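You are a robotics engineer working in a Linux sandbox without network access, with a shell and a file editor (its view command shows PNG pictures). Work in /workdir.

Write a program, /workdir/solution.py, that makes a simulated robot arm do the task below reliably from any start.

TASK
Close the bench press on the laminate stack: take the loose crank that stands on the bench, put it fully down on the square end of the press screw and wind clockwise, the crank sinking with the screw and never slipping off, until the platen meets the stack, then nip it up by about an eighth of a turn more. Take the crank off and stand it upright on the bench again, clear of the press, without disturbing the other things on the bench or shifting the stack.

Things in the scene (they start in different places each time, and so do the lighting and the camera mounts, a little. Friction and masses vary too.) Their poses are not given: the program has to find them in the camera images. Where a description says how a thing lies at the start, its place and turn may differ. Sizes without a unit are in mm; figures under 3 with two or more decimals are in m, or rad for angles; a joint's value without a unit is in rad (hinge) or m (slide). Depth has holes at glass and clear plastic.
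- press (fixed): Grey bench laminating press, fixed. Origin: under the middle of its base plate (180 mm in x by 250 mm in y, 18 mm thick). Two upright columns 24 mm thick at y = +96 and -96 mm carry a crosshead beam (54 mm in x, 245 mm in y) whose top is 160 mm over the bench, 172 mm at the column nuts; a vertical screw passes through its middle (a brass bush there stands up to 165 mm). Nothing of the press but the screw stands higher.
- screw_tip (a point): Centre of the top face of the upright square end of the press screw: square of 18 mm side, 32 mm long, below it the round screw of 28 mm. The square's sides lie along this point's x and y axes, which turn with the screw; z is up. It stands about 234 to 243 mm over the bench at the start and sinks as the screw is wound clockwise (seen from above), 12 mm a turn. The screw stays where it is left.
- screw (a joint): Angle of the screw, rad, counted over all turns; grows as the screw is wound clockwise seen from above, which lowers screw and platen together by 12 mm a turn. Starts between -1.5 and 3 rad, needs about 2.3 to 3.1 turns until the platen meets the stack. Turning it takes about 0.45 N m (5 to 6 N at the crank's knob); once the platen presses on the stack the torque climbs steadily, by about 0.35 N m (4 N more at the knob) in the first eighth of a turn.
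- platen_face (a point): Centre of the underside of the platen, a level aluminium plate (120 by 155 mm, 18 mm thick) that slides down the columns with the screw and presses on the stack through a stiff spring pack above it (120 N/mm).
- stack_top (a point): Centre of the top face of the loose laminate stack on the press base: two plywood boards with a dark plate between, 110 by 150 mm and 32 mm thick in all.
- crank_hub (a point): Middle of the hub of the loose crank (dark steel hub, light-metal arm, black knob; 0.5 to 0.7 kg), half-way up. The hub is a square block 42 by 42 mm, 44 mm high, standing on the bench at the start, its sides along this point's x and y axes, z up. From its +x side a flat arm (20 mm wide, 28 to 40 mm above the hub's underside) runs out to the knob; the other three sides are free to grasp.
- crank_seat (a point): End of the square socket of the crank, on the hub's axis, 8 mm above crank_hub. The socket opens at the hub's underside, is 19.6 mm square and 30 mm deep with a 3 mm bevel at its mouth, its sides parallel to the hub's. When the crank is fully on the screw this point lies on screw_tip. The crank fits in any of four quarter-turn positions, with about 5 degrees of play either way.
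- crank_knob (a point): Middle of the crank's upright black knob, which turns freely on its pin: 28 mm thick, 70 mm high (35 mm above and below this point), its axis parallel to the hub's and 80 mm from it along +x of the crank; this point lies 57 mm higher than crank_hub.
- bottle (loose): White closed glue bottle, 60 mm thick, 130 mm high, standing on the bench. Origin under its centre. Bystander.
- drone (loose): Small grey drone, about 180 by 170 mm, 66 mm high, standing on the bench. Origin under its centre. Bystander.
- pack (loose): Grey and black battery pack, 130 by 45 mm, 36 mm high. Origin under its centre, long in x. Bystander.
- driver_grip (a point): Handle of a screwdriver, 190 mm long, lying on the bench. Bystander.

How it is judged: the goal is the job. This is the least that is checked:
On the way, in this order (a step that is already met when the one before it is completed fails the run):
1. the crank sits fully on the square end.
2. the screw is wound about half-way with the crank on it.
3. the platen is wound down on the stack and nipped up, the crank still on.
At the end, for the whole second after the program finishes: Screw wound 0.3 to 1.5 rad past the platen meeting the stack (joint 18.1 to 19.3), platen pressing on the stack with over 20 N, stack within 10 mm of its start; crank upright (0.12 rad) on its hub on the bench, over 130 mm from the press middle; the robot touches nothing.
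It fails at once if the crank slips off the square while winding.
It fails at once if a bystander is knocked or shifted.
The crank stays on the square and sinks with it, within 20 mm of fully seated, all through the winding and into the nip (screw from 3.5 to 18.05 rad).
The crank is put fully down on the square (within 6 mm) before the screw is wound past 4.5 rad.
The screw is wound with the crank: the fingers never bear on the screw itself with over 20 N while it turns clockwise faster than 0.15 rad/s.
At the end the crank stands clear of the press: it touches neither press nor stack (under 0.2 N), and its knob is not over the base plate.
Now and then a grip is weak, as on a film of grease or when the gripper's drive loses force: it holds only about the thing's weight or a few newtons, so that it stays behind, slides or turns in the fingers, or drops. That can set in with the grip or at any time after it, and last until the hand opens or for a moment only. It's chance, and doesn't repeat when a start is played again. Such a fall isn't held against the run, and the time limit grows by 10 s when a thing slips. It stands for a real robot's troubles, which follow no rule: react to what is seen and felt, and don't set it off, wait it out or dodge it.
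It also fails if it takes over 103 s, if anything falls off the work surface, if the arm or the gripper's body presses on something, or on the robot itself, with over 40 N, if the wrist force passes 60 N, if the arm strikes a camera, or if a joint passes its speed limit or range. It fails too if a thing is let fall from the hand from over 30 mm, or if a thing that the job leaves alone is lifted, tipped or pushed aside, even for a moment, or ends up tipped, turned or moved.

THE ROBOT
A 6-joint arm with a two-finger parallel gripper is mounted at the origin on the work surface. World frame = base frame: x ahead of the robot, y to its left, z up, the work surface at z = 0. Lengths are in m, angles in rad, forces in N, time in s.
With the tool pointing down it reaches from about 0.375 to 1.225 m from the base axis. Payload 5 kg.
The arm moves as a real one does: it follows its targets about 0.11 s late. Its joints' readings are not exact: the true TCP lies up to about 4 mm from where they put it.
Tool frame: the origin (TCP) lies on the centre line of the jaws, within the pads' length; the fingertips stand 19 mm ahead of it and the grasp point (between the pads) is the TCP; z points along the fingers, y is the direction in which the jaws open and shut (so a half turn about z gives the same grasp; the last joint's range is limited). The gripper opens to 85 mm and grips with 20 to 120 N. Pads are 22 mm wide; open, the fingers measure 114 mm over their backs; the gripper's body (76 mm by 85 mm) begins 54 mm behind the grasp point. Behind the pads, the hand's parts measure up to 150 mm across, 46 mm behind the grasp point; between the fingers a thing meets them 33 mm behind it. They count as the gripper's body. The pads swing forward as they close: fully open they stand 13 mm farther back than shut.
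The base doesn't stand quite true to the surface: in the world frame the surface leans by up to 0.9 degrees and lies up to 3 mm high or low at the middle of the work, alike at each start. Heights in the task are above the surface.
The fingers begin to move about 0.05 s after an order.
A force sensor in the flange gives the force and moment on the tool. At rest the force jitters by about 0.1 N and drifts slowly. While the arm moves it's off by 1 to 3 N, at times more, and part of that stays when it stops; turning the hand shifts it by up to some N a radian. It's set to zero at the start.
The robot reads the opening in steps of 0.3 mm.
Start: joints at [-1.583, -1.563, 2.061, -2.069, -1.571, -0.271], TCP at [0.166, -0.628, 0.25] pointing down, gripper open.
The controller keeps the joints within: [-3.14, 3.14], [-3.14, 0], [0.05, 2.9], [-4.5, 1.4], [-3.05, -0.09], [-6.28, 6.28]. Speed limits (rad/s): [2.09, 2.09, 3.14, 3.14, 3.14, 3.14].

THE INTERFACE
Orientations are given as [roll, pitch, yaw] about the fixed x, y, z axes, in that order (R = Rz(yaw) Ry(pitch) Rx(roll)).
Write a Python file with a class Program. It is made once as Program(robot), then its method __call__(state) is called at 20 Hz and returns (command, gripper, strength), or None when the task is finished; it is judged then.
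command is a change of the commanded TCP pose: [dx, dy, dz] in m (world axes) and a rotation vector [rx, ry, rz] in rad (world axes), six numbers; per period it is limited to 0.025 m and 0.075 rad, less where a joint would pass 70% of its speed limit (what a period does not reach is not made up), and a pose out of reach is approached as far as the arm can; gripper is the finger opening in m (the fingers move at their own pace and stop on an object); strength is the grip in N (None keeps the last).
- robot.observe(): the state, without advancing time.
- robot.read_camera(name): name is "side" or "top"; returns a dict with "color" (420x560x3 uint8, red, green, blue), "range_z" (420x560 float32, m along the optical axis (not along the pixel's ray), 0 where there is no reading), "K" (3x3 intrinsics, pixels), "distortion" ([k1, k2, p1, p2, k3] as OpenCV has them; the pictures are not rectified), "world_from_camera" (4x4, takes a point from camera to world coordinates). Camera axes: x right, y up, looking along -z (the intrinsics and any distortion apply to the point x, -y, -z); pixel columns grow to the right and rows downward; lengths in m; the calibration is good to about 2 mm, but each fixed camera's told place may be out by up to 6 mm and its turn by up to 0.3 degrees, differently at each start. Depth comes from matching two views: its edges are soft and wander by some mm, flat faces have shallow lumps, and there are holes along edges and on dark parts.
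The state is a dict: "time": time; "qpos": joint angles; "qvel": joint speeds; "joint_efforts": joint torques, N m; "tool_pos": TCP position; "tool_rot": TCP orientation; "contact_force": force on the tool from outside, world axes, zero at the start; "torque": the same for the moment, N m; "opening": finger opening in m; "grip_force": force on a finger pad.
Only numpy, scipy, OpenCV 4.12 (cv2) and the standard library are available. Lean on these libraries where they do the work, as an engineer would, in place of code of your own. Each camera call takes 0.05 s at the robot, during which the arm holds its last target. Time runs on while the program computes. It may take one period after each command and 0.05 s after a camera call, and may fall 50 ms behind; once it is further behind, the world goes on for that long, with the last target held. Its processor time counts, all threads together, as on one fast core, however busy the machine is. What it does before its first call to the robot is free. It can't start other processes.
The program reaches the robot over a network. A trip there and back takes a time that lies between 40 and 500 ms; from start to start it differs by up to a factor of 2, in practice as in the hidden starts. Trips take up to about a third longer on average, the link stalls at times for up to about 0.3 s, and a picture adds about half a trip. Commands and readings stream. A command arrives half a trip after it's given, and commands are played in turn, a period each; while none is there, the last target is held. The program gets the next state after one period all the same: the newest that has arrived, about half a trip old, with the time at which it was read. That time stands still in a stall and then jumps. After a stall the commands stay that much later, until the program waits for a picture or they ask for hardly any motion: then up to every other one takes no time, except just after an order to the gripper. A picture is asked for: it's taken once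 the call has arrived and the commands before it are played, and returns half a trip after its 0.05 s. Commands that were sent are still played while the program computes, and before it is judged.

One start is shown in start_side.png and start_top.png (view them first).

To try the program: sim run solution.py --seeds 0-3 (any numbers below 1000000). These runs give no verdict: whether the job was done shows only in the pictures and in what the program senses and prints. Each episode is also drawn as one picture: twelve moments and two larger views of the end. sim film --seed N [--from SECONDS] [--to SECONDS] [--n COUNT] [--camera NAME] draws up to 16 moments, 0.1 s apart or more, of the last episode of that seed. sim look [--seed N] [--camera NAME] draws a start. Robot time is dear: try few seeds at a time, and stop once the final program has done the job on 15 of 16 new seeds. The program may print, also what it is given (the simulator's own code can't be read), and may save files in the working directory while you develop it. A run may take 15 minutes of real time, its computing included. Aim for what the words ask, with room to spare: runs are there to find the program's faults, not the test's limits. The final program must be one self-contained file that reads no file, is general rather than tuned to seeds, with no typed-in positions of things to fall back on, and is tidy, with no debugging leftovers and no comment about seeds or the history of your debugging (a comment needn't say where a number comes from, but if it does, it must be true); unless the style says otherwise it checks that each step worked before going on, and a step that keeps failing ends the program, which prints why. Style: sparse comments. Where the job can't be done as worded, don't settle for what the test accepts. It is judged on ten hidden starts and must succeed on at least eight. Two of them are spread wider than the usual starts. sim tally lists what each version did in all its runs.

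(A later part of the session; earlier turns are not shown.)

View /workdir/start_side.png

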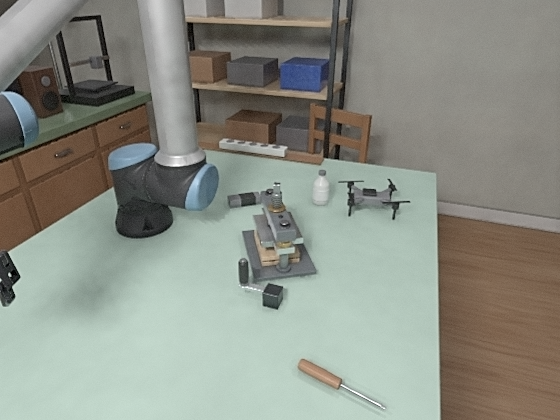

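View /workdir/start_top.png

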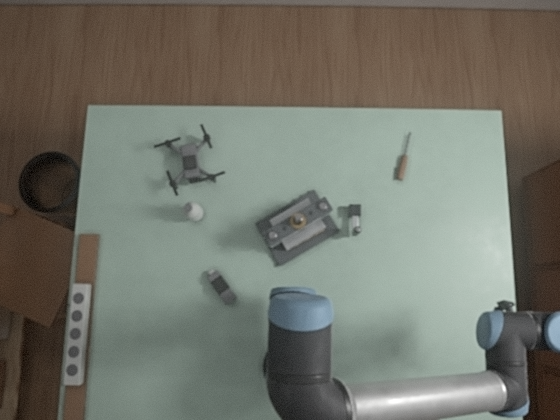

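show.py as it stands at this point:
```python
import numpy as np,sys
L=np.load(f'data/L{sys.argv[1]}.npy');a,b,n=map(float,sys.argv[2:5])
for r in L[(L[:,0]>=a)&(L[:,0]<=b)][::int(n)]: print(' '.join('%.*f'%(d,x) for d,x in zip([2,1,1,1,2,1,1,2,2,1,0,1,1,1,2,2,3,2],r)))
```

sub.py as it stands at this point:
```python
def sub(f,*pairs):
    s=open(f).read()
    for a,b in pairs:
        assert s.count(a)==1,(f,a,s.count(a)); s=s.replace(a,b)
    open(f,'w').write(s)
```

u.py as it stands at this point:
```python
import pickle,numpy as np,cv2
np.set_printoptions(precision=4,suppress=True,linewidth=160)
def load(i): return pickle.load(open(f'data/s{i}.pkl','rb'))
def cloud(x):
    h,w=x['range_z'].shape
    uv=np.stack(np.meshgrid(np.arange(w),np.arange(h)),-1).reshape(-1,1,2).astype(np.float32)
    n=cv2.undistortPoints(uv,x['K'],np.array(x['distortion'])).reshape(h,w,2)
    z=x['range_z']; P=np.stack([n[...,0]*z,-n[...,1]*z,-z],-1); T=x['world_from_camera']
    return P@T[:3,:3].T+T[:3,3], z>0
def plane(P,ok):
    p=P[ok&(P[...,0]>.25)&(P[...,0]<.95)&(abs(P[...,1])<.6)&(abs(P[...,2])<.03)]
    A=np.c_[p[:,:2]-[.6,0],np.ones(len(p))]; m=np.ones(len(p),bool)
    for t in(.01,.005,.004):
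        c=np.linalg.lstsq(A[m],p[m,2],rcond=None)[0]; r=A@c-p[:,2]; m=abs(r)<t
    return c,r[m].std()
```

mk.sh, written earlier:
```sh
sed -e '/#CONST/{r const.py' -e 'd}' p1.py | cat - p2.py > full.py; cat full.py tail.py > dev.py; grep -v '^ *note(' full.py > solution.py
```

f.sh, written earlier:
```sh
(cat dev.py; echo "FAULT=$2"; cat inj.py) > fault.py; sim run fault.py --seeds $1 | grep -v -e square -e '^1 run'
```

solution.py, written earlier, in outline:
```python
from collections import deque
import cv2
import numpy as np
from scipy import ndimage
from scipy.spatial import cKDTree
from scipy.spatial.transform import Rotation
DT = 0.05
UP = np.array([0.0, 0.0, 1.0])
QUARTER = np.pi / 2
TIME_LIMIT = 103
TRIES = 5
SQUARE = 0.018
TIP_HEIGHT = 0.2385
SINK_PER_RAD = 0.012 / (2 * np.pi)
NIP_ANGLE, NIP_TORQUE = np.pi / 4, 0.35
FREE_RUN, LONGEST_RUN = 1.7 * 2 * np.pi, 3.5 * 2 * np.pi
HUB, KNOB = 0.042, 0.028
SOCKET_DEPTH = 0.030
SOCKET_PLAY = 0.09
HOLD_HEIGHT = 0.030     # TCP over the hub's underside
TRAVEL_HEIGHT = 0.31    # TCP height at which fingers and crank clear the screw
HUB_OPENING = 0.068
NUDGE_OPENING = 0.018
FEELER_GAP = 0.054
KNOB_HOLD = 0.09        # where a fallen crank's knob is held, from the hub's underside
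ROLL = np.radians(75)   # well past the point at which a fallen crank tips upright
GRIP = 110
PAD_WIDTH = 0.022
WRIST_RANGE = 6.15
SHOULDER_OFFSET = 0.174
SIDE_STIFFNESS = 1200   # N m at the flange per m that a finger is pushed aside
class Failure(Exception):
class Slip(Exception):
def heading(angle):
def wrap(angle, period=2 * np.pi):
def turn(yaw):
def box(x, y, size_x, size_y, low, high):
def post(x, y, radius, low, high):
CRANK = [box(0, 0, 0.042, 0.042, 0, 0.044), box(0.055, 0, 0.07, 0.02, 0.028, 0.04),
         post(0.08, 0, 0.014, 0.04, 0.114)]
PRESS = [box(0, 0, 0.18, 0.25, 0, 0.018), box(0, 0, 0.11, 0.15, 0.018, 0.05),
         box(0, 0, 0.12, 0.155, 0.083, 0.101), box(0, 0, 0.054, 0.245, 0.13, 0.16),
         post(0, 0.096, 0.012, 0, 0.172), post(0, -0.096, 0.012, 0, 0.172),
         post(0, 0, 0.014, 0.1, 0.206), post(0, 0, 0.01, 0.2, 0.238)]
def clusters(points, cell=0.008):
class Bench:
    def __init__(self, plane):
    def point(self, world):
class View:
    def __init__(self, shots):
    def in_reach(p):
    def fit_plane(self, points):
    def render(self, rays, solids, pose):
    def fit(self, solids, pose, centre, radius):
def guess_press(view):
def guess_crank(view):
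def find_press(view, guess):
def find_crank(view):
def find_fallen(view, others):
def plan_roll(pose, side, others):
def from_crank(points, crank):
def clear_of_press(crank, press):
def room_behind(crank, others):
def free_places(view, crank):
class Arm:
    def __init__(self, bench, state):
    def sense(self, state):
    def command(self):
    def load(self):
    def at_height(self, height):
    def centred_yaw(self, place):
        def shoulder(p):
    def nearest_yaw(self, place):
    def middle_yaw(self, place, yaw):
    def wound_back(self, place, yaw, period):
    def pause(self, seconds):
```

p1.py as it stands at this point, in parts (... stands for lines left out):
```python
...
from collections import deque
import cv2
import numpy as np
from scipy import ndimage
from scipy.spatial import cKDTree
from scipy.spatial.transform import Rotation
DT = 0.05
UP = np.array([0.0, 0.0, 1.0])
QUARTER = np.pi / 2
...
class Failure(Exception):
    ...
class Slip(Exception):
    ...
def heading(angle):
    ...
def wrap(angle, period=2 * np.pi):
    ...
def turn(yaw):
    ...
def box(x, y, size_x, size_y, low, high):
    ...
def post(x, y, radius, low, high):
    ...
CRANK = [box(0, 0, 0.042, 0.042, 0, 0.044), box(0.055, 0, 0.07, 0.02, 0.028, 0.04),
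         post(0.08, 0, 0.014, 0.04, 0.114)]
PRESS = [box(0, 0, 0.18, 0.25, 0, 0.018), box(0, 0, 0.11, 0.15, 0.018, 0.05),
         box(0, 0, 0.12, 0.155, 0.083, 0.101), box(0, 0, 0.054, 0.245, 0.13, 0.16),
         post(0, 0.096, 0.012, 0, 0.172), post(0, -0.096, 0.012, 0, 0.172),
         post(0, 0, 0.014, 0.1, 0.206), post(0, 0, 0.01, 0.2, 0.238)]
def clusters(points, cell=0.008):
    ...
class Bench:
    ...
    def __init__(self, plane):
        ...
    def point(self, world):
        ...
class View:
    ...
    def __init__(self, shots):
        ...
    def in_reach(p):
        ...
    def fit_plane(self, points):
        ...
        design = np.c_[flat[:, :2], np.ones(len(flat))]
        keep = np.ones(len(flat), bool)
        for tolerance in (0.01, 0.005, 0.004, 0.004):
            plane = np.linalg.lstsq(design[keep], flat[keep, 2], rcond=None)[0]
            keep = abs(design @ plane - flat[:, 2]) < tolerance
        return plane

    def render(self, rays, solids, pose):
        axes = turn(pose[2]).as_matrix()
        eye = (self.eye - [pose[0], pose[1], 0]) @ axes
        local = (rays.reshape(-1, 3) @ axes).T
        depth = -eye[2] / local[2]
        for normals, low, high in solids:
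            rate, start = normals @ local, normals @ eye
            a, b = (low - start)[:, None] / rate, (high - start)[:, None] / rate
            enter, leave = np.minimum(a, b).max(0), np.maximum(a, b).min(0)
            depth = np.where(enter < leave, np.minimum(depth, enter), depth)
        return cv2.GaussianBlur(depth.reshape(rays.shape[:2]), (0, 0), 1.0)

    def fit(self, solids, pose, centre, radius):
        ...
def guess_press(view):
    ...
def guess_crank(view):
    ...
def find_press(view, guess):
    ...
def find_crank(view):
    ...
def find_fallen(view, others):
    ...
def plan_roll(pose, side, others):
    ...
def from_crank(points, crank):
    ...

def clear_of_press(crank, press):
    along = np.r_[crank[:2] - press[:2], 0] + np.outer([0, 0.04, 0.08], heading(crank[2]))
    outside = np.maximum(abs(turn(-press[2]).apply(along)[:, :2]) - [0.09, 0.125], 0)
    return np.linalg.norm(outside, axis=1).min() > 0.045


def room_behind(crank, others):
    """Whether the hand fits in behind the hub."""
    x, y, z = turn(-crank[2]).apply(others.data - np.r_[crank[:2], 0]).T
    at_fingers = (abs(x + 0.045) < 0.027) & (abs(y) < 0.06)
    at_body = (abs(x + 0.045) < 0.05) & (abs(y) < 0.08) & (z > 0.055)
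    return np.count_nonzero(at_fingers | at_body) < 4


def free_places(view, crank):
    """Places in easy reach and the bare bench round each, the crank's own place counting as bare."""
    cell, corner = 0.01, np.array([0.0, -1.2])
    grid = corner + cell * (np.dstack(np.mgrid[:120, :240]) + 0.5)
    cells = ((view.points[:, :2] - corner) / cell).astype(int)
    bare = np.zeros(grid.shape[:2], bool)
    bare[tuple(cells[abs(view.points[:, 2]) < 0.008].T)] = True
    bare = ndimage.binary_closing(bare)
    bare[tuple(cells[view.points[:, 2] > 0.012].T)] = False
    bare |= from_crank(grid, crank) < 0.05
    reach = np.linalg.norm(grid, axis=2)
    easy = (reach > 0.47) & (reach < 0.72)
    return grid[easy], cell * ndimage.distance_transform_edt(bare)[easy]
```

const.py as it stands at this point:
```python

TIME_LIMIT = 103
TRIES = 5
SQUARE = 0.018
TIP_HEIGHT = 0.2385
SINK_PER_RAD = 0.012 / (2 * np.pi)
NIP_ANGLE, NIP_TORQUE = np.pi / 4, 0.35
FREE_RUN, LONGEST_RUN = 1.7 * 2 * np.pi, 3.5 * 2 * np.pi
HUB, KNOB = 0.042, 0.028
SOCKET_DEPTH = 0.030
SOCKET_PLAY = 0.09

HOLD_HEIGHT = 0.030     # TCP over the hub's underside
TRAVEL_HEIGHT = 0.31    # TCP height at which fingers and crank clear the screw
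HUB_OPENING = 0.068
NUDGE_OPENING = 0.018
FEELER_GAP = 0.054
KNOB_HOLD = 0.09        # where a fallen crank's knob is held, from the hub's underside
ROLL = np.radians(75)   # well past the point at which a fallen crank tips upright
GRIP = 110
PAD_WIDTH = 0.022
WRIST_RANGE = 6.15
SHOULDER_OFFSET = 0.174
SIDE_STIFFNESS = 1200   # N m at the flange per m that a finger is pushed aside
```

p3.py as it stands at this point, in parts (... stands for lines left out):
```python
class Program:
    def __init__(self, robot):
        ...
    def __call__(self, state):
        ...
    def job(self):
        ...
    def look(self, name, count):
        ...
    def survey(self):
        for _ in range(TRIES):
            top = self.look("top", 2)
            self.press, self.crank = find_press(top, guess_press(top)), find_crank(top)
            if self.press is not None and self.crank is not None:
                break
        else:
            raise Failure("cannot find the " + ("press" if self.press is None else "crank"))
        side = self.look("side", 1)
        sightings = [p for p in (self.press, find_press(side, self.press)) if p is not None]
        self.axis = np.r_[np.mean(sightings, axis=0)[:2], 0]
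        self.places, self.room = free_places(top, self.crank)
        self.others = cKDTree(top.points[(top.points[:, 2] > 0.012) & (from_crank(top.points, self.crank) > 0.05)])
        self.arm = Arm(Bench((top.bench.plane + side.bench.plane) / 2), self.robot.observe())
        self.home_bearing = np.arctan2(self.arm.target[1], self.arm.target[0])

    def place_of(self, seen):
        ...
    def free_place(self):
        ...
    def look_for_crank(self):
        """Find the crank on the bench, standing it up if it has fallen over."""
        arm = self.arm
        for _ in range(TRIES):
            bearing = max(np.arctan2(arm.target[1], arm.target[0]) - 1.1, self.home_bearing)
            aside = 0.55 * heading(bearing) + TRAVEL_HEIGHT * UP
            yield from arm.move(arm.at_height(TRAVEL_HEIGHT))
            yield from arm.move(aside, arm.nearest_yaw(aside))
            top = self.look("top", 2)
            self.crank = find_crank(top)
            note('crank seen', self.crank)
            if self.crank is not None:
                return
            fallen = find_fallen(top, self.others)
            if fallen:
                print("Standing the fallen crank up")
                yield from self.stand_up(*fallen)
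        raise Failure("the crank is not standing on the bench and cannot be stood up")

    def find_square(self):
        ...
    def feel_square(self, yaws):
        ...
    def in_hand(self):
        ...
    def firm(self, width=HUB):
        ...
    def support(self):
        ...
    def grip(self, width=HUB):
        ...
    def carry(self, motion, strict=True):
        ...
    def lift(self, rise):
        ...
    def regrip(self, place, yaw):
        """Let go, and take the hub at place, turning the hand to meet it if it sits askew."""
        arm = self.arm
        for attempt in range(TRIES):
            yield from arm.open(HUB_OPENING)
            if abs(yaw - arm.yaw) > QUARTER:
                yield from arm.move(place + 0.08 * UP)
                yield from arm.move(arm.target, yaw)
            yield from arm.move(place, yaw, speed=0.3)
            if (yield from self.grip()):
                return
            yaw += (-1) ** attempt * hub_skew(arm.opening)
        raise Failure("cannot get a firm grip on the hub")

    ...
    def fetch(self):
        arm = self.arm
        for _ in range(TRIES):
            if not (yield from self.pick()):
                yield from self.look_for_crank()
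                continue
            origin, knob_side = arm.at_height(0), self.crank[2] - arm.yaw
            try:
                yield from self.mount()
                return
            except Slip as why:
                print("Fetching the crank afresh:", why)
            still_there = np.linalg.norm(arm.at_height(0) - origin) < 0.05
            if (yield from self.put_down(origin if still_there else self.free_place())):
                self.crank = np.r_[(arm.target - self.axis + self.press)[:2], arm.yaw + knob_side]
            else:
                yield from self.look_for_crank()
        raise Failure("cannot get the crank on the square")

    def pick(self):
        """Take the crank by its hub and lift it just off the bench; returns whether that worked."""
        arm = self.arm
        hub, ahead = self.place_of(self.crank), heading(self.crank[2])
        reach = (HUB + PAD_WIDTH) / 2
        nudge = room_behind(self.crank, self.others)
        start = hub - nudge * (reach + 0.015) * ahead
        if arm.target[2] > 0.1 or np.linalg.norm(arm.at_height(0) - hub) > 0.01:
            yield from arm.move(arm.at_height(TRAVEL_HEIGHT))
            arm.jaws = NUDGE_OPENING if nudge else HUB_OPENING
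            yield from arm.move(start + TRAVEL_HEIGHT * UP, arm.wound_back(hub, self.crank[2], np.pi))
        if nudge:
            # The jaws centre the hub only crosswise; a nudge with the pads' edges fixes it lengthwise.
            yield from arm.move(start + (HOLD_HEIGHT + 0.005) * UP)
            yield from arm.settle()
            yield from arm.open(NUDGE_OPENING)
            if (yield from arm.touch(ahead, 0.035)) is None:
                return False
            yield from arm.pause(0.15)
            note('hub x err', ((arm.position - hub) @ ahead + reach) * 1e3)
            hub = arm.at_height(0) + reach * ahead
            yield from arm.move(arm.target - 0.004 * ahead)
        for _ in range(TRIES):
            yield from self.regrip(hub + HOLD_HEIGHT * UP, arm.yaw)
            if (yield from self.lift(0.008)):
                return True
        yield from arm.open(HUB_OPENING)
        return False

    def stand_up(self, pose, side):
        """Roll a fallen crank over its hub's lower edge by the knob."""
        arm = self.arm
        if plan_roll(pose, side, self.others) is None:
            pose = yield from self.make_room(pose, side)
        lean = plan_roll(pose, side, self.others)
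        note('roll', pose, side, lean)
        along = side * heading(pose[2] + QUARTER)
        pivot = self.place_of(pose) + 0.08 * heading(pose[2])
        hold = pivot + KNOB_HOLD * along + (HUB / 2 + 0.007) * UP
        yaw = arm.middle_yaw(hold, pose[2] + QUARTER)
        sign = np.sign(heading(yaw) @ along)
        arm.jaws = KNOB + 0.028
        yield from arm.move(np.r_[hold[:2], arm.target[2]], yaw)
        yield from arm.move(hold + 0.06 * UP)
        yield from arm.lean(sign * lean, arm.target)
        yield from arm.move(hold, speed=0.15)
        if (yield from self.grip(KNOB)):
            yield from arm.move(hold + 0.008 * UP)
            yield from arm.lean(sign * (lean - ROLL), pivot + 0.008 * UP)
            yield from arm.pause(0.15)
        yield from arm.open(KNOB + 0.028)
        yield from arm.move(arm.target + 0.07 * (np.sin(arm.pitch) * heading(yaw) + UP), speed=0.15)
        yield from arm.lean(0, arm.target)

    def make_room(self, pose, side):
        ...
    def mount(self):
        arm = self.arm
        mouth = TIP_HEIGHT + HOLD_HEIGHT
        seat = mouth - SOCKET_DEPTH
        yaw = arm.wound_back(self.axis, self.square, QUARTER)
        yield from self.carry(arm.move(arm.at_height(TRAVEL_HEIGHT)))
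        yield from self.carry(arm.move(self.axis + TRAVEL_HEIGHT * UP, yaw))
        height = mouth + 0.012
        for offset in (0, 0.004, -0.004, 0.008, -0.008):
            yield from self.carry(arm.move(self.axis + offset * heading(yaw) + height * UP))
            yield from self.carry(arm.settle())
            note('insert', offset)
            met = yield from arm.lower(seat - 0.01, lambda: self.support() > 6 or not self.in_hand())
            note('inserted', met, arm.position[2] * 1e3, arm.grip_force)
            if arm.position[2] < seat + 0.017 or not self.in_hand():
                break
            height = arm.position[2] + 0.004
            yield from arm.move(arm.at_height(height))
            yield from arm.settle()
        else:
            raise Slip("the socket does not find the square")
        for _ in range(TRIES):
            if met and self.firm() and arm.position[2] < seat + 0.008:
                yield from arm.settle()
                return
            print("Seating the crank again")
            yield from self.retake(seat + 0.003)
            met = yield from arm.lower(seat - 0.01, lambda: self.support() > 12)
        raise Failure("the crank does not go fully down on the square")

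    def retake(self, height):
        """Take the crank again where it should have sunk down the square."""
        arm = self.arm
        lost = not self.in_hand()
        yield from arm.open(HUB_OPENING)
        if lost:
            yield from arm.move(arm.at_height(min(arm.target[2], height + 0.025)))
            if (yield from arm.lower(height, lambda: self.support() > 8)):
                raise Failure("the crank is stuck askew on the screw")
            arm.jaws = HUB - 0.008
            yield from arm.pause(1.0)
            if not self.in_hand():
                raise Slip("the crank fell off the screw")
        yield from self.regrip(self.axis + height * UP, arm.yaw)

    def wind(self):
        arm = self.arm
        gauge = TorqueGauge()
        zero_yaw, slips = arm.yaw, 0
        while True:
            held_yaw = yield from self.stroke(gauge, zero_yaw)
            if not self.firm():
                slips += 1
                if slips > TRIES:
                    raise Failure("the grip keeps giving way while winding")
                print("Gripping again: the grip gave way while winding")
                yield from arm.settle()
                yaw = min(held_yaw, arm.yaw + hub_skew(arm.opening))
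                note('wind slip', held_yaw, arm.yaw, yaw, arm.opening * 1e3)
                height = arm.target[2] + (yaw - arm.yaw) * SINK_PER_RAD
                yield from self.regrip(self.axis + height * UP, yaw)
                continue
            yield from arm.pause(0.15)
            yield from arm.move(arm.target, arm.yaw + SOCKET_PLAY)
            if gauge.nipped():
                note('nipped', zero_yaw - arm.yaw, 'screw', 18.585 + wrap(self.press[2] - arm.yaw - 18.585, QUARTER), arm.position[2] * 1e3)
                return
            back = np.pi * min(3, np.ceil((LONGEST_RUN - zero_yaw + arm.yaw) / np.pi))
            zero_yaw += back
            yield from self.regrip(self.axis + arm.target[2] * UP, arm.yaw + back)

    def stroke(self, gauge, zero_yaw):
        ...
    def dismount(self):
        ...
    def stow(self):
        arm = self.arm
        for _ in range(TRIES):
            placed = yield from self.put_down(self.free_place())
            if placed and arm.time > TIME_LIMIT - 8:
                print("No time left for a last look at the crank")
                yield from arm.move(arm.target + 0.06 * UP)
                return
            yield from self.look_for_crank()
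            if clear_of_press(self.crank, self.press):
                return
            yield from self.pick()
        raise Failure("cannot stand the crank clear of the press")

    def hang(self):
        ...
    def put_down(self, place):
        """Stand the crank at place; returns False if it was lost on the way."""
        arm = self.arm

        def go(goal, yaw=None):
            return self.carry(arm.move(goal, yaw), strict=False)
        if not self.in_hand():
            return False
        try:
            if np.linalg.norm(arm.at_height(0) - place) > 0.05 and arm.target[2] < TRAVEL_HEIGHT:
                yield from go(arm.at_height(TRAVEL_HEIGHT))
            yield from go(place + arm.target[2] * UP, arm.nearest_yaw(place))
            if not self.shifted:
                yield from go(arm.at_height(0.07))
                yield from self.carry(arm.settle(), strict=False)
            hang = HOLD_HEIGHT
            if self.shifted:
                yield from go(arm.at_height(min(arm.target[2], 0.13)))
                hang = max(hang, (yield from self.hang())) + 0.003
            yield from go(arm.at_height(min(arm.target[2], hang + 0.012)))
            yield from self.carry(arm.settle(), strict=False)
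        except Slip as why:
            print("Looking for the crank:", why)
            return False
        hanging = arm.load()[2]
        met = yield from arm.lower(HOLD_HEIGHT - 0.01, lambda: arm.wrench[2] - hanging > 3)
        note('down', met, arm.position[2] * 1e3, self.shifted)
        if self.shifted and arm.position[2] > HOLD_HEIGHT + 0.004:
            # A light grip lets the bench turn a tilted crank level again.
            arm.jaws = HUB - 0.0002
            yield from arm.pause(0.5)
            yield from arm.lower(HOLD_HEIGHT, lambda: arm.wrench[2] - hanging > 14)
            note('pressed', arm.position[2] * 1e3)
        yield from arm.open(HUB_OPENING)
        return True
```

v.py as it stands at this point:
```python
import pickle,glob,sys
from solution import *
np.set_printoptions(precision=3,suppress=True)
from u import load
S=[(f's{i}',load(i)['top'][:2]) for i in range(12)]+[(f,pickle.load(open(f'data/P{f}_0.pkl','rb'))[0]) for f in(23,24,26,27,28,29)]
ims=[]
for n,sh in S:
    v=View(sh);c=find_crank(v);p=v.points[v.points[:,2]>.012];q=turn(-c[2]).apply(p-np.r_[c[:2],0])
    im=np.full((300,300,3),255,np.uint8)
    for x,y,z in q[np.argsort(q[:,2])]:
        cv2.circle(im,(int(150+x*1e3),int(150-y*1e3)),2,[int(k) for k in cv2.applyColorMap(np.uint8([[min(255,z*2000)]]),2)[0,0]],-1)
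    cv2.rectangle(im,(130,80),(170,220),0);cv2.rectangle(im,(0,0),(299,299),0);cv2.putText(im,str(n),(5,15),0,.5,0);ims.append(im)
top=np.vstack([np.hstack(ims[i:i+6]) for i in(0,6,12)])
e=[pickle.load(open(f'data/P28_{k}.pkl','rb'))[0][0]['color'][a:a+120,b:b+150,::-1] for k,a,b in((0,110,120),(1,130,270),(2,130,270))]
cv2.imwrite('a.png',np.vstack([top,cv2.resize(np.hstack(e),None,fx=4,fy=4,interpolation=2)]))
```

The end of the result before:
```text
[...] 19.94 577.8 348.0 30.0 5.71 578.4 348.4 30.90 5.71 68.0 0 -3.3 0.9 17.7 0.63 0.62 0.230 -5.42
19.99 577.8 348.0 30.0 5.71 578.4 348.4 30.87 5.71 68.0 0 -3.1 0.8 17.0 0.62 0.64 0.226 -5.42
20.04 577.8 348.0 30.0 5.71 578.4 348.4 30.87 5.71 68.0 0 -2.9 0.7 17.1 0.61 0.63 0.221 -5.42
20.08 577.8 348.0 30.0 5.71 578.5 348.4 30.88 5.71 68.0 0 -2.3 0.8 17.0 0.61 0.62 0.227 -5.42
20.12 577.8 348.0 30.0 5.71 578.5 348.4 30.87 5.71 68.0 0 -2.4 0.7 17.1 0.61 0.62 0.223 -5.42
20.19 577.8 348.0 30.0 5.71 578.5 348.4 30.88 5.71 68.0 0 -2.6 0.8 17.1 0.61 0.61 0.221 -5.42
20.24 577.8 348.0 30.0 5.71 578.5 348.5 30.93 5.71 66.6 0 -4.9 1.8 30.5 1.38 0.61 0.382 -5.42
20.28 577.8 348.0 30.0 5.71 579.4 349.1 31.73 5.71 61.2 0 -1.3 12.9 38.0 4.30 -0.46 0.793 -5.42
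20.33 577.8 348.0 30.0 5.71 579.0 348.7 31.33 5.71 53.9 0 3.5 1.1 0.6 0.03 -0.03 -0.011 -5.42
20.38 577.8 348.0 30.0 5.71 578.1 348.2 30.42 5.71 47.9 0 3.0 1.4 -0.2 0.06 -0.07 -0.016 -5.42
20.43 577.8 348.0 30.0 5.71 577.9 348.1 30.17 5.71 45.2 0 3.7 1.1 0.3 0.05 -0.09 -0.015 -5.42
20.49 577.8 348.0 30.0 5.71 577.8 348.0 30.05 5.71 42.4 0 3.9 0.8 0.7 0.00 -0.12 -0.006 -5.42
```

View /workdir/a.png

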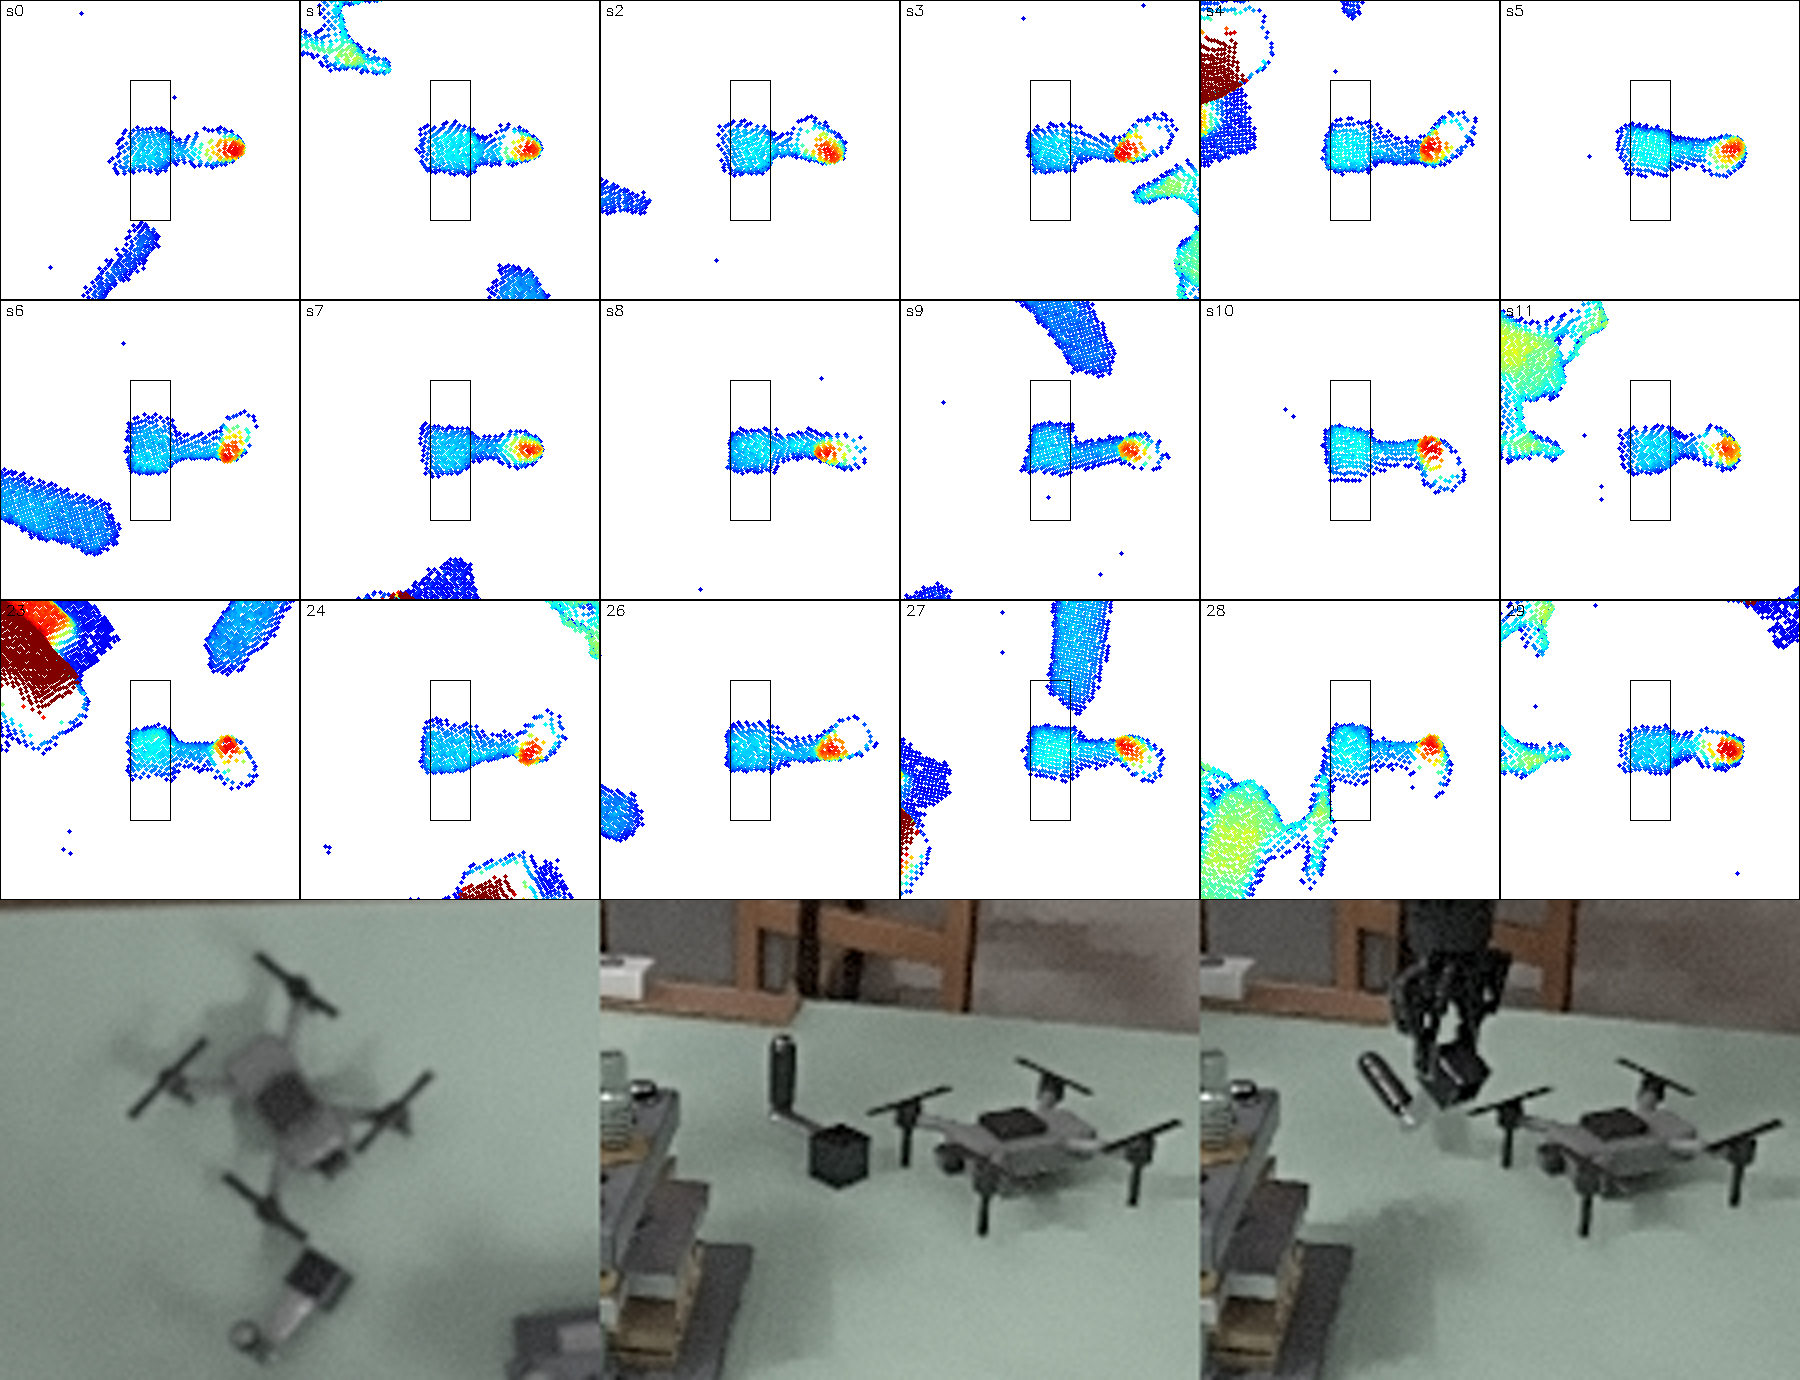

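```bash
cd /workdir; cat > scan.py <<'E'

_Q = Program
class Program(_Q):
    def job(s):
        s.survey(); a = s.arm
        yield from s.find_square(); yield from s.pick()
        yaw = a.wound_back(s.axis, s.square, QUARTER)
        yield from a.move(a.at_height(TRAVEL_HEIGHT)); yield from a.move(s.axis + TRAVEL_HEIGHT * UP, yaw)
        for o in (5, 3.5, 2.5, 1.8, 1.2, .6, 0, -.6, -1.2, -1.8, -2.5, -3.5):
            yield from a.move(s.axis + o / 1e3 * heading(yaw) + .270 * UP); yield from a.settle()
            m0 = a.load()
            met = yield from a.lower(.259, lambda: s.support() > 6)
            note(o, met, a.position[2] * 1e3, turn(-yaw).apply((a.wrench - m0).reshape(2, 3)).ravel(), a.grip_force)
            yield from a.move(a.at_height(.270))
E
cat dev.py scan.py > fault.py; sim run fault.py --seeds 17; sim tally | cut -c1-220
```

```text
seed 17: ran (47.85 s, 0.09 s of it while the program computed)
  peaks (forces smoothed over 0.04 s; joint_speed as a share of its limit): {'wrist_N': 20.11, 'joint_speed': 0.59}
  printed:
    log 30
    15.0 square 0.76 [ 0.015  0.009 -0.021] axis [ 0.595 -0.014] top err [-6.877  5.815]
    20.1 hub x err 1.744
    22.4 grip 40.8 109.719
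    23.2 weight 5.805
    27.1 5 True 265.883 [-2.974 -1.425 12.879 -0.355  0.885  0.009] 112.324
    28.5 3.5 True 265.858 [-2.815 -0.949 13.102 -0.37   0.809 -0.002] 112.26
    30.1 2.5 True 265.818 [-2.315 -1.34  11.936 -0.354  0.763 -0.001] 112.142
    31.5 1.8 True 265.664 [-1.926 -1.782 12.304 -0.35   0.752  0.005] 112.189
    33.7 1.2 False 258.67 [-0.755 -0.02   0.728 -0.041  0.004 -0.014] 111.425
    35.9 0.6 False 258.638 [ 0.4    0.25   0.942 -0.045 -0.002 -0.005] 111.502
    38.2 0 False 258.681 [-0.26   0.308  0.529 -0.035 -0.004 -0.006] 111.501
    40.5 -0.6 False 258.784 [ 1.4   -0.227  1.1   -0.027 -0.291  0.026] 111.496
    41.9 -1.2 True 265.425 [-1.921 -0.917 13.02  -0.426  0.419 -0.021] 112.378
    43.4 -1.8 True 265.477 [-2.281 -1.418 14.991 -0.483  0.519 -0.021] 112.747
    44.8 -2.5 True 265.629 [-1.826 -1.146 12.035 -0.348  0.37  -0.015] 112.464
    46.2 -3.5 True 265.644 [-1.761 -1.07  12.699 -0.372  0.405 -0.011] 112.504
seed 17 drawn, picture: /workdir/pics/film_44_17.png
1 run
versions 1-7: 27 runs
version 8, dev.py: 4 runs, on seeds 4-7; peak wrist force 25 N, highest fall 0 mm, largest shift of a thing to be left alone 0 mm
version 9, fault.py: 1 runs, on seeds 8; peak wrist force 15 N, highest fall 203 mm, largest shift of a thing to be left alone 0 mm
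version 10, fault.py: 1 runs, on seeds 9; peak wrist force 19 N, highest fall 0 mm, largest shift of a thing to be left alone 0 mm
version 11, fault.py: 1 runs, on seeds 10; peak wrist force 36 N, highest fall 1 mm, largest shift of a thing to be left alone 0 mm
version 12, fault.py: 2 runs, on seeds 12-13; peak wrist force 5 N, highest fall 0 mm, largest shift of a thing to be left alone 0 mm
version 13, fault.py: 2 runs, on seeds 12-13; peak wrist force 17 N, highest fall 2 mm, largest shift of a thing to be left alone 0 mm
version 14, fault.py: 1 runs, on seeds 13; peak wrist force 18 N, highest fall 158 mm, largest shift of a thing to be left alone 0 mm
version 15, fault.py: 1 runs, on seeds 14; peak wrist force 43 N, highest fall 0 mm, largest shift of a thing to be left alone 0 mm
version 16, fault.py: 1 runs, on seeds 15; peak wrist force 16 N, highest fall 206 mm, largest shift of a thing to be left alone 80 mm
version 17, fault.py: 1 runs, on seeds 16; peak wrist force 41 N, highest fall 0 mm, largest shift of a thing to be left alone 2 mm
version 18, fault.py: 1 runs, on seeds 17; peak wrist force 23 N, highest fall 0 mm, largest shift of a thing to be left alone 0 mm
version 19, fault.py: 1 runs, on seeds 17; peak wrist force 20 N, highest fall 0 mm, largest shift of a thing to be left alone 0 mm
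The program as it stands hasn't run.
```

```bash
cd /workdir; ls data/P27*; python3 - <<'E'
import pickle,cv2,numpy as np
ims=[pickle.load(open(f'data/P27_{k}.pkl','rb'))[0][0]['color'][100:330,130:510,::-1] for k in(0,2,3)]
cv2.imwrite('b.png',cv2.resize(np.hstack(ims),None,fx=1.6,fy=1.6,interpolation=cv2.INTER_CUBIC))
E
python3 show.py 27 23.2 25.6 3
```

View /workdir/b.png

```text
data/P27_0.pkl
data/P27_1.pkl
data/P27_2.pkl
data/P27_3.pkl
23.23 404.4 221.3 35.0 4.91 404.5 221.2 35.04 4.91 18.0 1 0.6 -1.2 0.4 -0.26 -0.17 -0.032 -4.79
23.38 405.0 218.0 35.0 4.91 404.3 221.8 35.04 4.91 18.0 1 0.6 -1.1 0.7 -0.27 -0.16 -0.034 -4.79
23.52 405.0 218.0 35.0 4.91 404.4 221.3 35.01 4.91 18.0 0 0.0 0.4 0.2 0.06 0.02 -0.004 -4.79
23.68 405.0 218.0 35.0 4.91 404.9 218.6 34.99 4.91 21.5 0 -0.0 -0.6 0.3 -0.02 0.01 0.002 -4.80
23.82 405.0 218.0 35.0 4.91 405.0 218.0 35.00 4.91 42.4 0 0.2 0.2 0.3 -0.00 0.04 0.010 -4.80
23.98 405.0 218.0 35.0 4.91 405.0 218.0 35.00 4.91 64.5 0 0.4 0.4 0.1 0.01 0.03 0.010 -4.80
24.12 402.5 232.1 33.0 4.91 405.0 218.0 34.99 4.91 68.0 0 0.2 0.0 -0.3 0.01 0.03 0.010 -4.80
24.27 398.4 250.9 30.3 4.91 405.0 218.3 34.96 4.91 68.0 0 0.1 -0.4 -0.0 -0.07 0.01 0.007 -4.80
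24.43 397.9 253.3 30.0 4.91 403.0 230.2 33.28 4.91 68.0 0 0.7 0.1 0.1 -0.05 -0.01 -0.012 -4.77
24.58 397.9 253.3 30.0 4.91 399.2 247.7 30.86 4.91 68.0 0 0.5 0.9 -0.3 0.19 0.06 -0.008 -4.73
24.73 397.9 253.3 30.0 4.91 397.9 252.8 30.05 4.91 68.0 0 0.1 0.2 0.7 0.06 0.03 -0.006 -4.72
24.87 397.9 253.3 30.0 4.91 397.9 253.3 30.00 4.91 68.0 0 0.3 -0.4 0.2 0.02 0.02 -0.005 -4.72
25.02 397.9 253.3 30.0 4.91 397.9 253.3 29.99 4.91 68.0 0 0.4 -0.7 0.1 0.02 0.03 -0.008 -4.72
25.18 397.9 253.3 30.0 4.91 397.9 253.3 30.00 4.91 64.5 0 0.1 -0.2 0.1 0.02 0.02 -0.003 -4.72
25.32 397.9 253.3 30.0 4.91 397.9 253.3 30.00 4.91 46.0 0 0.2 -0.5 0.2 0.02 0.03 0.001 -4.72
25.47 397.9 253.3 30.0 4.91 397.9 253.3 30.03 4.91 41.6 28 -2.3 -0.8 10.9 -0.28 1.09 0.009 -4.72
```

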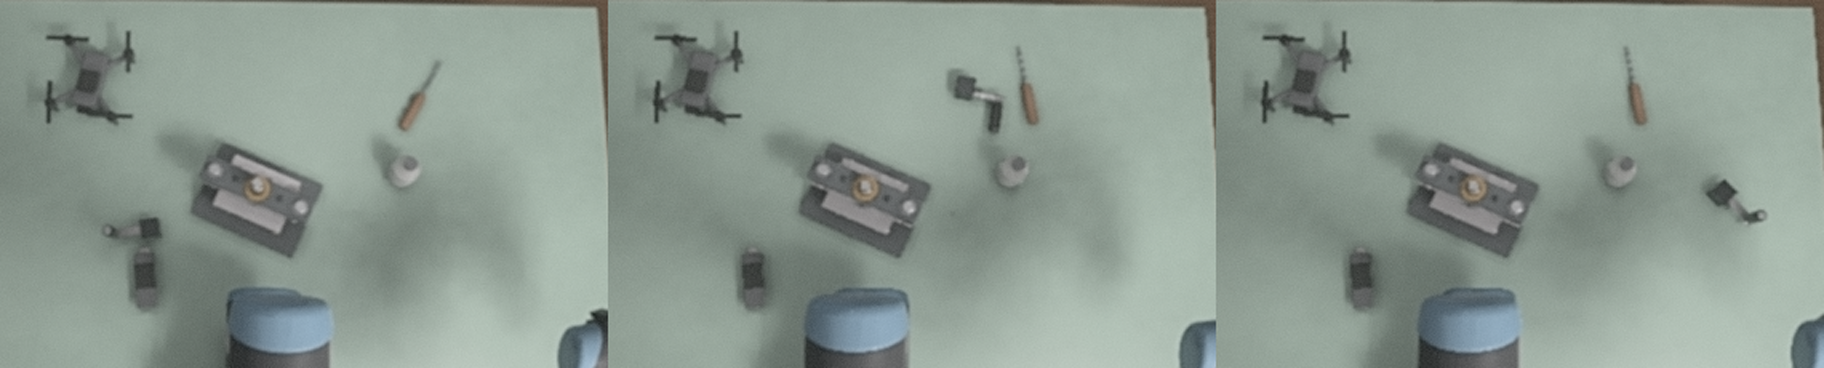

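```bash
cd /workdir; python3 - <<'E'
from sub import sub
s=open('p1.py').read()
def between(a,b): return s[s.index(a):s.index(b)]
sub('p1.py',('    def render(self, rays, solids, pose):','    def cast(self, rays, solids, pose):'),
('''        return cv2.GaussianBlur(depth.reshape(rays.shape[:2]), (0, 0), 1.0)
''','''        return depth.reshape(rays.shape[:-1])

    def render(self, rays, solids, pose):
        return cv2.GaussianBlur(self.cast(rays, solids, pose), (0, 0), 1.0)
'''),
(between('def room_behind','def free_places'),'''def other_things(view, crank):
    """Points of all that stands on the bench but the crank."""
    raised = view.points[view.points[:, 2] > 0.011]
    padded = [(normals, low - 0.011, high + 0.011) for normals, low, high in CRANK]
    rays = raised - view.eye
    raised = raised[view.cast(rays, padded, crank) == view.cast(rays, [], crank)]
    return cKDTree(np.vstack([c for c in clusters(raised, 0.006) if len(c) > 5 and from_crank(c, crank).max() > 0.07]))


def hand_fits(crank, others, back):
    """Whether the open hand fits round the hub and as far as back behind it."""
    x, y, z = turn(-crank[2]).apply(others.data - np.r_[crank[:2], 0]).T
    x = np.maximum(x, -x - back)
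    tiers = ((0.02, 0.058, 0.0), (0.03, 0.085, 0.04), (0.05, 0.088, 0.075))
    return not any(((x < length) & (abs(y) < width) & (z > height)).any() for length, width, height in tiers)


def plan_drag(crank, others):
    """Pose after the shortest straight pull at the knob, the hub trailing, that gives the hand room."""
    near = others.data[others.query_ball_point(np.r_[crank[:2], 0], 0.4)]

    def gaps(pose):
        x, y, z = turn(-pose[2]).apply(near - np.r_[pose[:2], 0]).T
        return np.array([np.maximum(abs(x), abs(y)).min() - HUB / 2,
                         np.maximum(abs(x - 0.055) - 0.04, abs(y) - 0.014).min(),
                         (np.hypot(x - 0.08, y) - np.where(z > 0.08, 0.075, 0.014)).min()])
    least = np.minimum(gaps(crank) - 0.003, 0.012)
    knob = np.r_[crank[:2], 0] + 0.08 * heading(crank[2])
    trails = {crank[2] + veer: crank for veer in (0, 0.4, -0.4, 0.8, -0.8, 1.2, -1.2)}
    fallback = None
    for pull in np.arange(0.005, 0.16, 0.005):
        for direction, pose in list(trails.items()):
            end = (knob + pull * heading(direction))[:2]
            yaw = pose[2] + wrap(np.arctan2(*(end - pose[:2])[::-1]) - pose[2])
            new = trails[direction] = np.r_[end - 0.08 * heading(yaw)[:2], yaw]
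            if (gaps(new) < least).any() or not 0.39 < np.linalg.norm(end) < 0.85:
                del trails[direction]
            elif hand_fits(pose, others, NUDGE_START) and hand_fits(new, others, NUDGE_START):
                return new
            elif fallback is None and hand_fits(pose, others, 0) and hand_fits(new, others, 0):
                fallback = new
    return fallback


'''))
sub('const.py',('PAD_WIDTH = 0.022\n','PAD_WIDTH = 0.022\nNUDGE_START = 0.047     # TCP behind the hub\'s axis\n'))
s=open('p3.py').read()
sub('p3.py',('cKDTree(top.points[(top.points[:, 2] > 0.012) & (from_crank(top.points, self.crank) > 0.05)])','other_things(top, self.crank)'),
('''        hub, ahead = self.place_of(self.crank), heading(self.crank[2])
''','''        if not hand_fits(self.crank, self.others, 0) and not (yield from self.draw_clear()):
            return False
        hub, ahead = self.place_of(self.crank), heading(self.crank[2])
'''),
('room_behind(self.crank, self.others)','hand_fits(self.crank, self.others, NUDGE_START)'),('nudge * (reach + 0.015) * ahead','nudge * NUDGE_START * ahead'),
('''    def stand_up(''','''    def draw_clear(self):
        """Slide a hemmed-in crank into the open by its knob, which stands above its neighbours."""
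        arm = self.arm
        goal = plan_drag(self.crank, self.others)
        note('drag', self.crank, goal)
        if goal is None:
            raise Failure("the crank is too hemmed in to be taken")
        start, end = (self.place_of(pose) + 0.08 * heading(pose[2]) for pose in (self.crank, goal))
        arm.jaws = KNOB_OPENING
        yield from arm.move(arm.at_height(TRAVEL_HEIGHT))
        yield from arm.move(start + TRAVEL_HEIGHT * UP, arm.wound_back(start, self.crank[2] + 0.5, np.pi) - 0.5)
        yield from arm.move(arm.at_height(0.105))
        held = yield from self.grip(KNOB)
        if held:
            yield from arm.move(end + 0.1055 * UP, speed=0.08)
            yield from arm.settle()
            held = self.firm(KNOB)
        yield from arm.open(KNOB_OPENING)
        self.crank = goal
        return held

    def stand_up('''),
(between('        height = mouth + 0.012','        for _ in range(TRIES):\n            if met and'),
'''        yield from self.carry(arm.move(arm.at_height(mouth + 0.012)))
        yield from self.carry(arm.settle())
        arm.target = arm.target + (self.axis - arm.position) * [1, 1, 0]
        hanging = arm.load()[2]
        way = deque(arm.at_height(0) + turn(yaw).apply(np.c_[SEARCH, np.zeros(len(SEARCH))]))
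        while True:
            note('insert')
            met = yield from arm.lower(seat - 0.01, lambda: self.support() > 6 or not self.in_hand())
            note('inserted', met, arm.position[2] * 1e3, arm.grip_force, turn(-yaw).apply(arm.position - self.axis)[:2] * 1e3)
            if arm.position[2] < seat + 0.017 or not self.in_hand():
                break
            yield from self.find_socket(way, hanging)
'''),
('''    def retake(''','''    def find_socket(self, way, hanging):
        """Slide the crank lightly over the tip along way until the tip stops bearing it."""
        arm = self.arm
        arm.target = arm.target - 0.0002 * UP
        yield from arm.pause(0.6)
        while way:
            leg = way[0] - arm.at_height(0)
            length = np.linalg.norm(leg)
            if length > 0.0005 and (yield from arm.creep(leg / length, length, lambda: arm.wrench[2] - hanging < 2, 0.002)):
                yield from arm.move(np.r_[(arm.position + 0.0005 * leg / length)[:2], arm.target[2]])
                yield from arm.pause(0.3)
                return
            way.popleft()
        raise Slip("the socket does not find the square")

    def retake('''),
('''            still_there = np.linalg.norm(arm.at_height(0) - origin) < 0.05
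            if (yield from self.put_down(origin if still_there else self.free_place())):
''','''            if np.linalg.norm(arm.at_height(0) - place) > 0.05:
                place = self.free_place()
                yield from arm.move(arm.at_height(TRAVEL_HEIGHT))
            if (yield from self.put_down(place)):
'''),('origin, knob_side =','place, knob_side ='),
('''            if np.linalg.norm(arm.at_height(0) - place) > 0.05 and arm.target[2] < TRAVEL_HEIGHT:
                yield from go(arm.at_height(TRAVEL_HEIGHT))
''',''),
('''        if self.shifted and arm.position[2] > HOLD_HEIGHT + 0.004:
''','''        level = arm.position[2] < HOLD_HEIGHT + 0.01
        if self.shifted and arm.position[2] > HOLD_HEIGHT + 0.004:
'''),
('''        yield from arm.open(HUB_OPENING)
        return True
''','''        yield from arm.open(HUB_OPENING)
        return level
'''),('returns False if it was lost on the way','returns False if it was lost on the way or came down askew'),
('if placed and arm.time','if arm.time'),('placed = yield from self.put_down','yield from self.put_down'),
('''        while True:
            note('insert')''','''        for _ in range(TRIES):
            note('insert')'''),
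('''            yield from self.find_socket(way, hanging)
''','''            yield from self.find_socket(way, hanging)
        else:
            raise Slip("the crank sticks on the tip of the square")
'''))
s=open('p3.py').read().replace('KNOB + 0.028','KNOB_OPENING');open('p3.py','w').write(s)
sub('const.py',('NUDGE_OPENING','KNOB_OPENING = 0.056\nNUDGE_OPENING'))
E
sh mk.sh; cat > v.py <<'E'
import pickle,time
from solution import *
np.set_printoptions(precision=3,suppress=True)
from u import load
S=[(f's{i}',load(i)['top'][:2]) for i in range(12)]+[(f,pickle.load(open(f'data/P{f}_0.pkl','rb'))[0]) for f in(23,24,26,27,28,29)]
for n,sh in S:
    v=View(sh);c=find_crank(v);o=other_things(v,c);t=time.process_time();g=plan_drag(c,o)
    print(n,round(from_crank(o.data,c).min(),3),hand_fits(c,o,0),hand_fits(c,o,NUDGE_START),None if g is None else g-c,round(time.process_time()-t,2))
E
OMP_NUM_THREADS=1 python3 v.py
sed 's/hub = arm.at_height(0) + reach \* ahead/hub = arm.at_height(0) + (reach+.0045) * ahead/' dev.py > fault.py; sim run fault.py --seeds 15-17
```

```text
s0 0.073 True True [-0.0032  0.0038  0.    ] 0.0
s1 0.1 True False [-0.0026 -0.006   0.166 ] 0.01
s2 0.113 True True [-0.0047  0.0018  0.    ] 0.0
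s3 0.036 True True [0.0043 0.0018 0.023 ] 0.0
s4 0.092 True True [-0.0002 -0.005   0.    ] 0.0
s5 0.147 True True [-0.0007  0.005  -0.    ] 0.0
s6 0.068 True False [ 0.011  -0.0051 -0.2682] 0.01
s7 0.107 True True [-0.0036  0.0035  0.    ] 0.0
s8 0.159 True True [ 0.0022 -0.0045  0.    ] 0.0
s9 0.073 True True [0.0012 0.0049 0.    ] 0.0
s10 0.226 True True [ 0.005  -0.0003  0.    ] 0.0
s11 0.088 True True [-0.0027 -0.0042  0.    ] 0.0
23 0.071 True False [-0.0148  0.0121 -0.1959] 0.02
24 0.103 True True [ 0.0045 -0.0021 -0.    ] 0.0
26 0.124 True True [0.0043 0.0026 0.    ] 0.0
27 0.036 False False [ 0.0148  0.0903 -0.5654] 0.06
28 0.044 False False [-0.0471  0.0231  0.1928] 0.04
29 0.081 True True [-0.0032 -0.0038  0.    ] 0.0
seed 15: stopped at 34.84 s: the program stopped with an error, or used up its computing time (34.84 s, 0.14 s of it while the program computed)
  peaks (forces smoothed over 0.04 s; joint_speed as a share of its limit): {'wrist_N': 14.93, 'joint_speed': 0.6}
  printed:
    Traceback (most recent call last):
      File "/workdir/fault.py", line 1001, in __call__
        out = _P.__call__(s, st); a = s.arm
      File "/workdir/fault.py", line 502, in __call__
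        next(self.steps)
        ~~~~^^^^^^^^^^^^
      File "/workdir/fault.py", line 513, in job
        yield from self.fetch()
      File "/workdir/fault.py", line 683, in fetch
        yield from self.mount()
      File "/workdir/fault.py", line 813, in mount
        way = deque(arm.at_height(0) + turn(yaw).apply(np.c_[SEARCH, np.zeros(len(SEARCH))]))
                                                             ^^^^^^
    NameError: name 'SEARCH' is not defined
    log 33
    16.9 square 0.635 [ 0.115  0.037 -0.017] axis [0.471 0.016] top err [1.543 1.971]
    16.9 drag [0.4   0.252 1.77 ] [0.415 0.343 1.205]
    20.8 grip 25.296 107.8
    28.4 hub x err 1.534
    30.9 grip 40.8 109.541
    31.7 weight 6.073
seed 16: stopped at 33.34 s: the program stopped with an error, or used up its computing time (33.34 s, 0.14 s of it while the program computed)
  peaks (forces smoothed over 0.04 s; joint_speed as a share of its limit): {'wrist_N': 13.52, 'joint_speed': 0.44}
  printed:
    Traceback (most recent call last):
      File "/workdir/fault.py", line 1001, in __call__
        out = _P.__call__(s, st); a = s.arm
      File "/workdir/fault.py", line 502, in __call__
        next(self.steps)
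        ~~~~^^^^^^^^^^^^
      File "/workdir/fault.py", line 513, in job
        yield from self.fetch()
      File "/workdir/fault.py", line 683, in fetch
        yield from self.mount()
      File "/workdir/fault.py", line 813, in mount
        way = deque(arm.at_height(0) + turn(yaw).apply(np.c_[SEARCH, np.zeros(len(SEARCH))]))
                                                             ^^^^^^
    NameError: name 'SEARCH' is not defined
    log 32
    16.3 square 0.515 [-0.429 -0.032 -0.407] axis [0.461 0.039] top err [-2.033 -8.033]
    16.3 drag [0.576 0.34  2.569] [0.529 0.363 2.762]
    20.5 grip 25.568 107.772
    27.2 hub x err 4.282
    29.6 grip 40.8 111.037
    30.3 weight 5.597
seed 17: stopped at 26.68 s: the program stopped with an error, or used up its computing time (26.68 s, 0.14 s of it while the program computed)
  peaks (forces smoothed over 0.04 s; joint_speed as a share of its limit): {'wrist_N': 14.42, 'joint_speed': 0.59}
  printed:
    Traceback (most recent call last):
      File "/workdir/fault.py", line 1001, in __call__
        out = _P.__call__(s, st); a = s.arm
      File "/workdir/fault.py", line 502, in __call__
        next(self.steps)
        ~~~~^^^^^^^^^^^^
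      File "/workdir/fault.py", line 513, in job
        yield from self.fetch()
      File "/workdir/fault.py", line 683, in fetch
        yield from self.mount()
      File "/workdir/fault.py", line 813, in mount
        way = deque(arm.at_height(0) + turn(yaw).apply(np.c_[SEARCH, np.zeros(len(SEARCH))]))
                                                             ^^^^^^
    NameError: name 'SEARCH' is not defined
    log 31
    15.1 square 0.755 [0.034 0.023 0.005] axis [ 0.595 -0.014] top err [-6.828  5.744]
    20.3 hub x err 2.324
    22.8 grip 40.8 109.867
    23.5 weight 6.097
seed 15 drawn, picture: /workdir/pics/film_47_15.png
seed 16 drawn, picture: /workdir/pics/film_47_16.png
seed 17 drawn, picture: /workdir/pics/film_47_17.png
3 run
```

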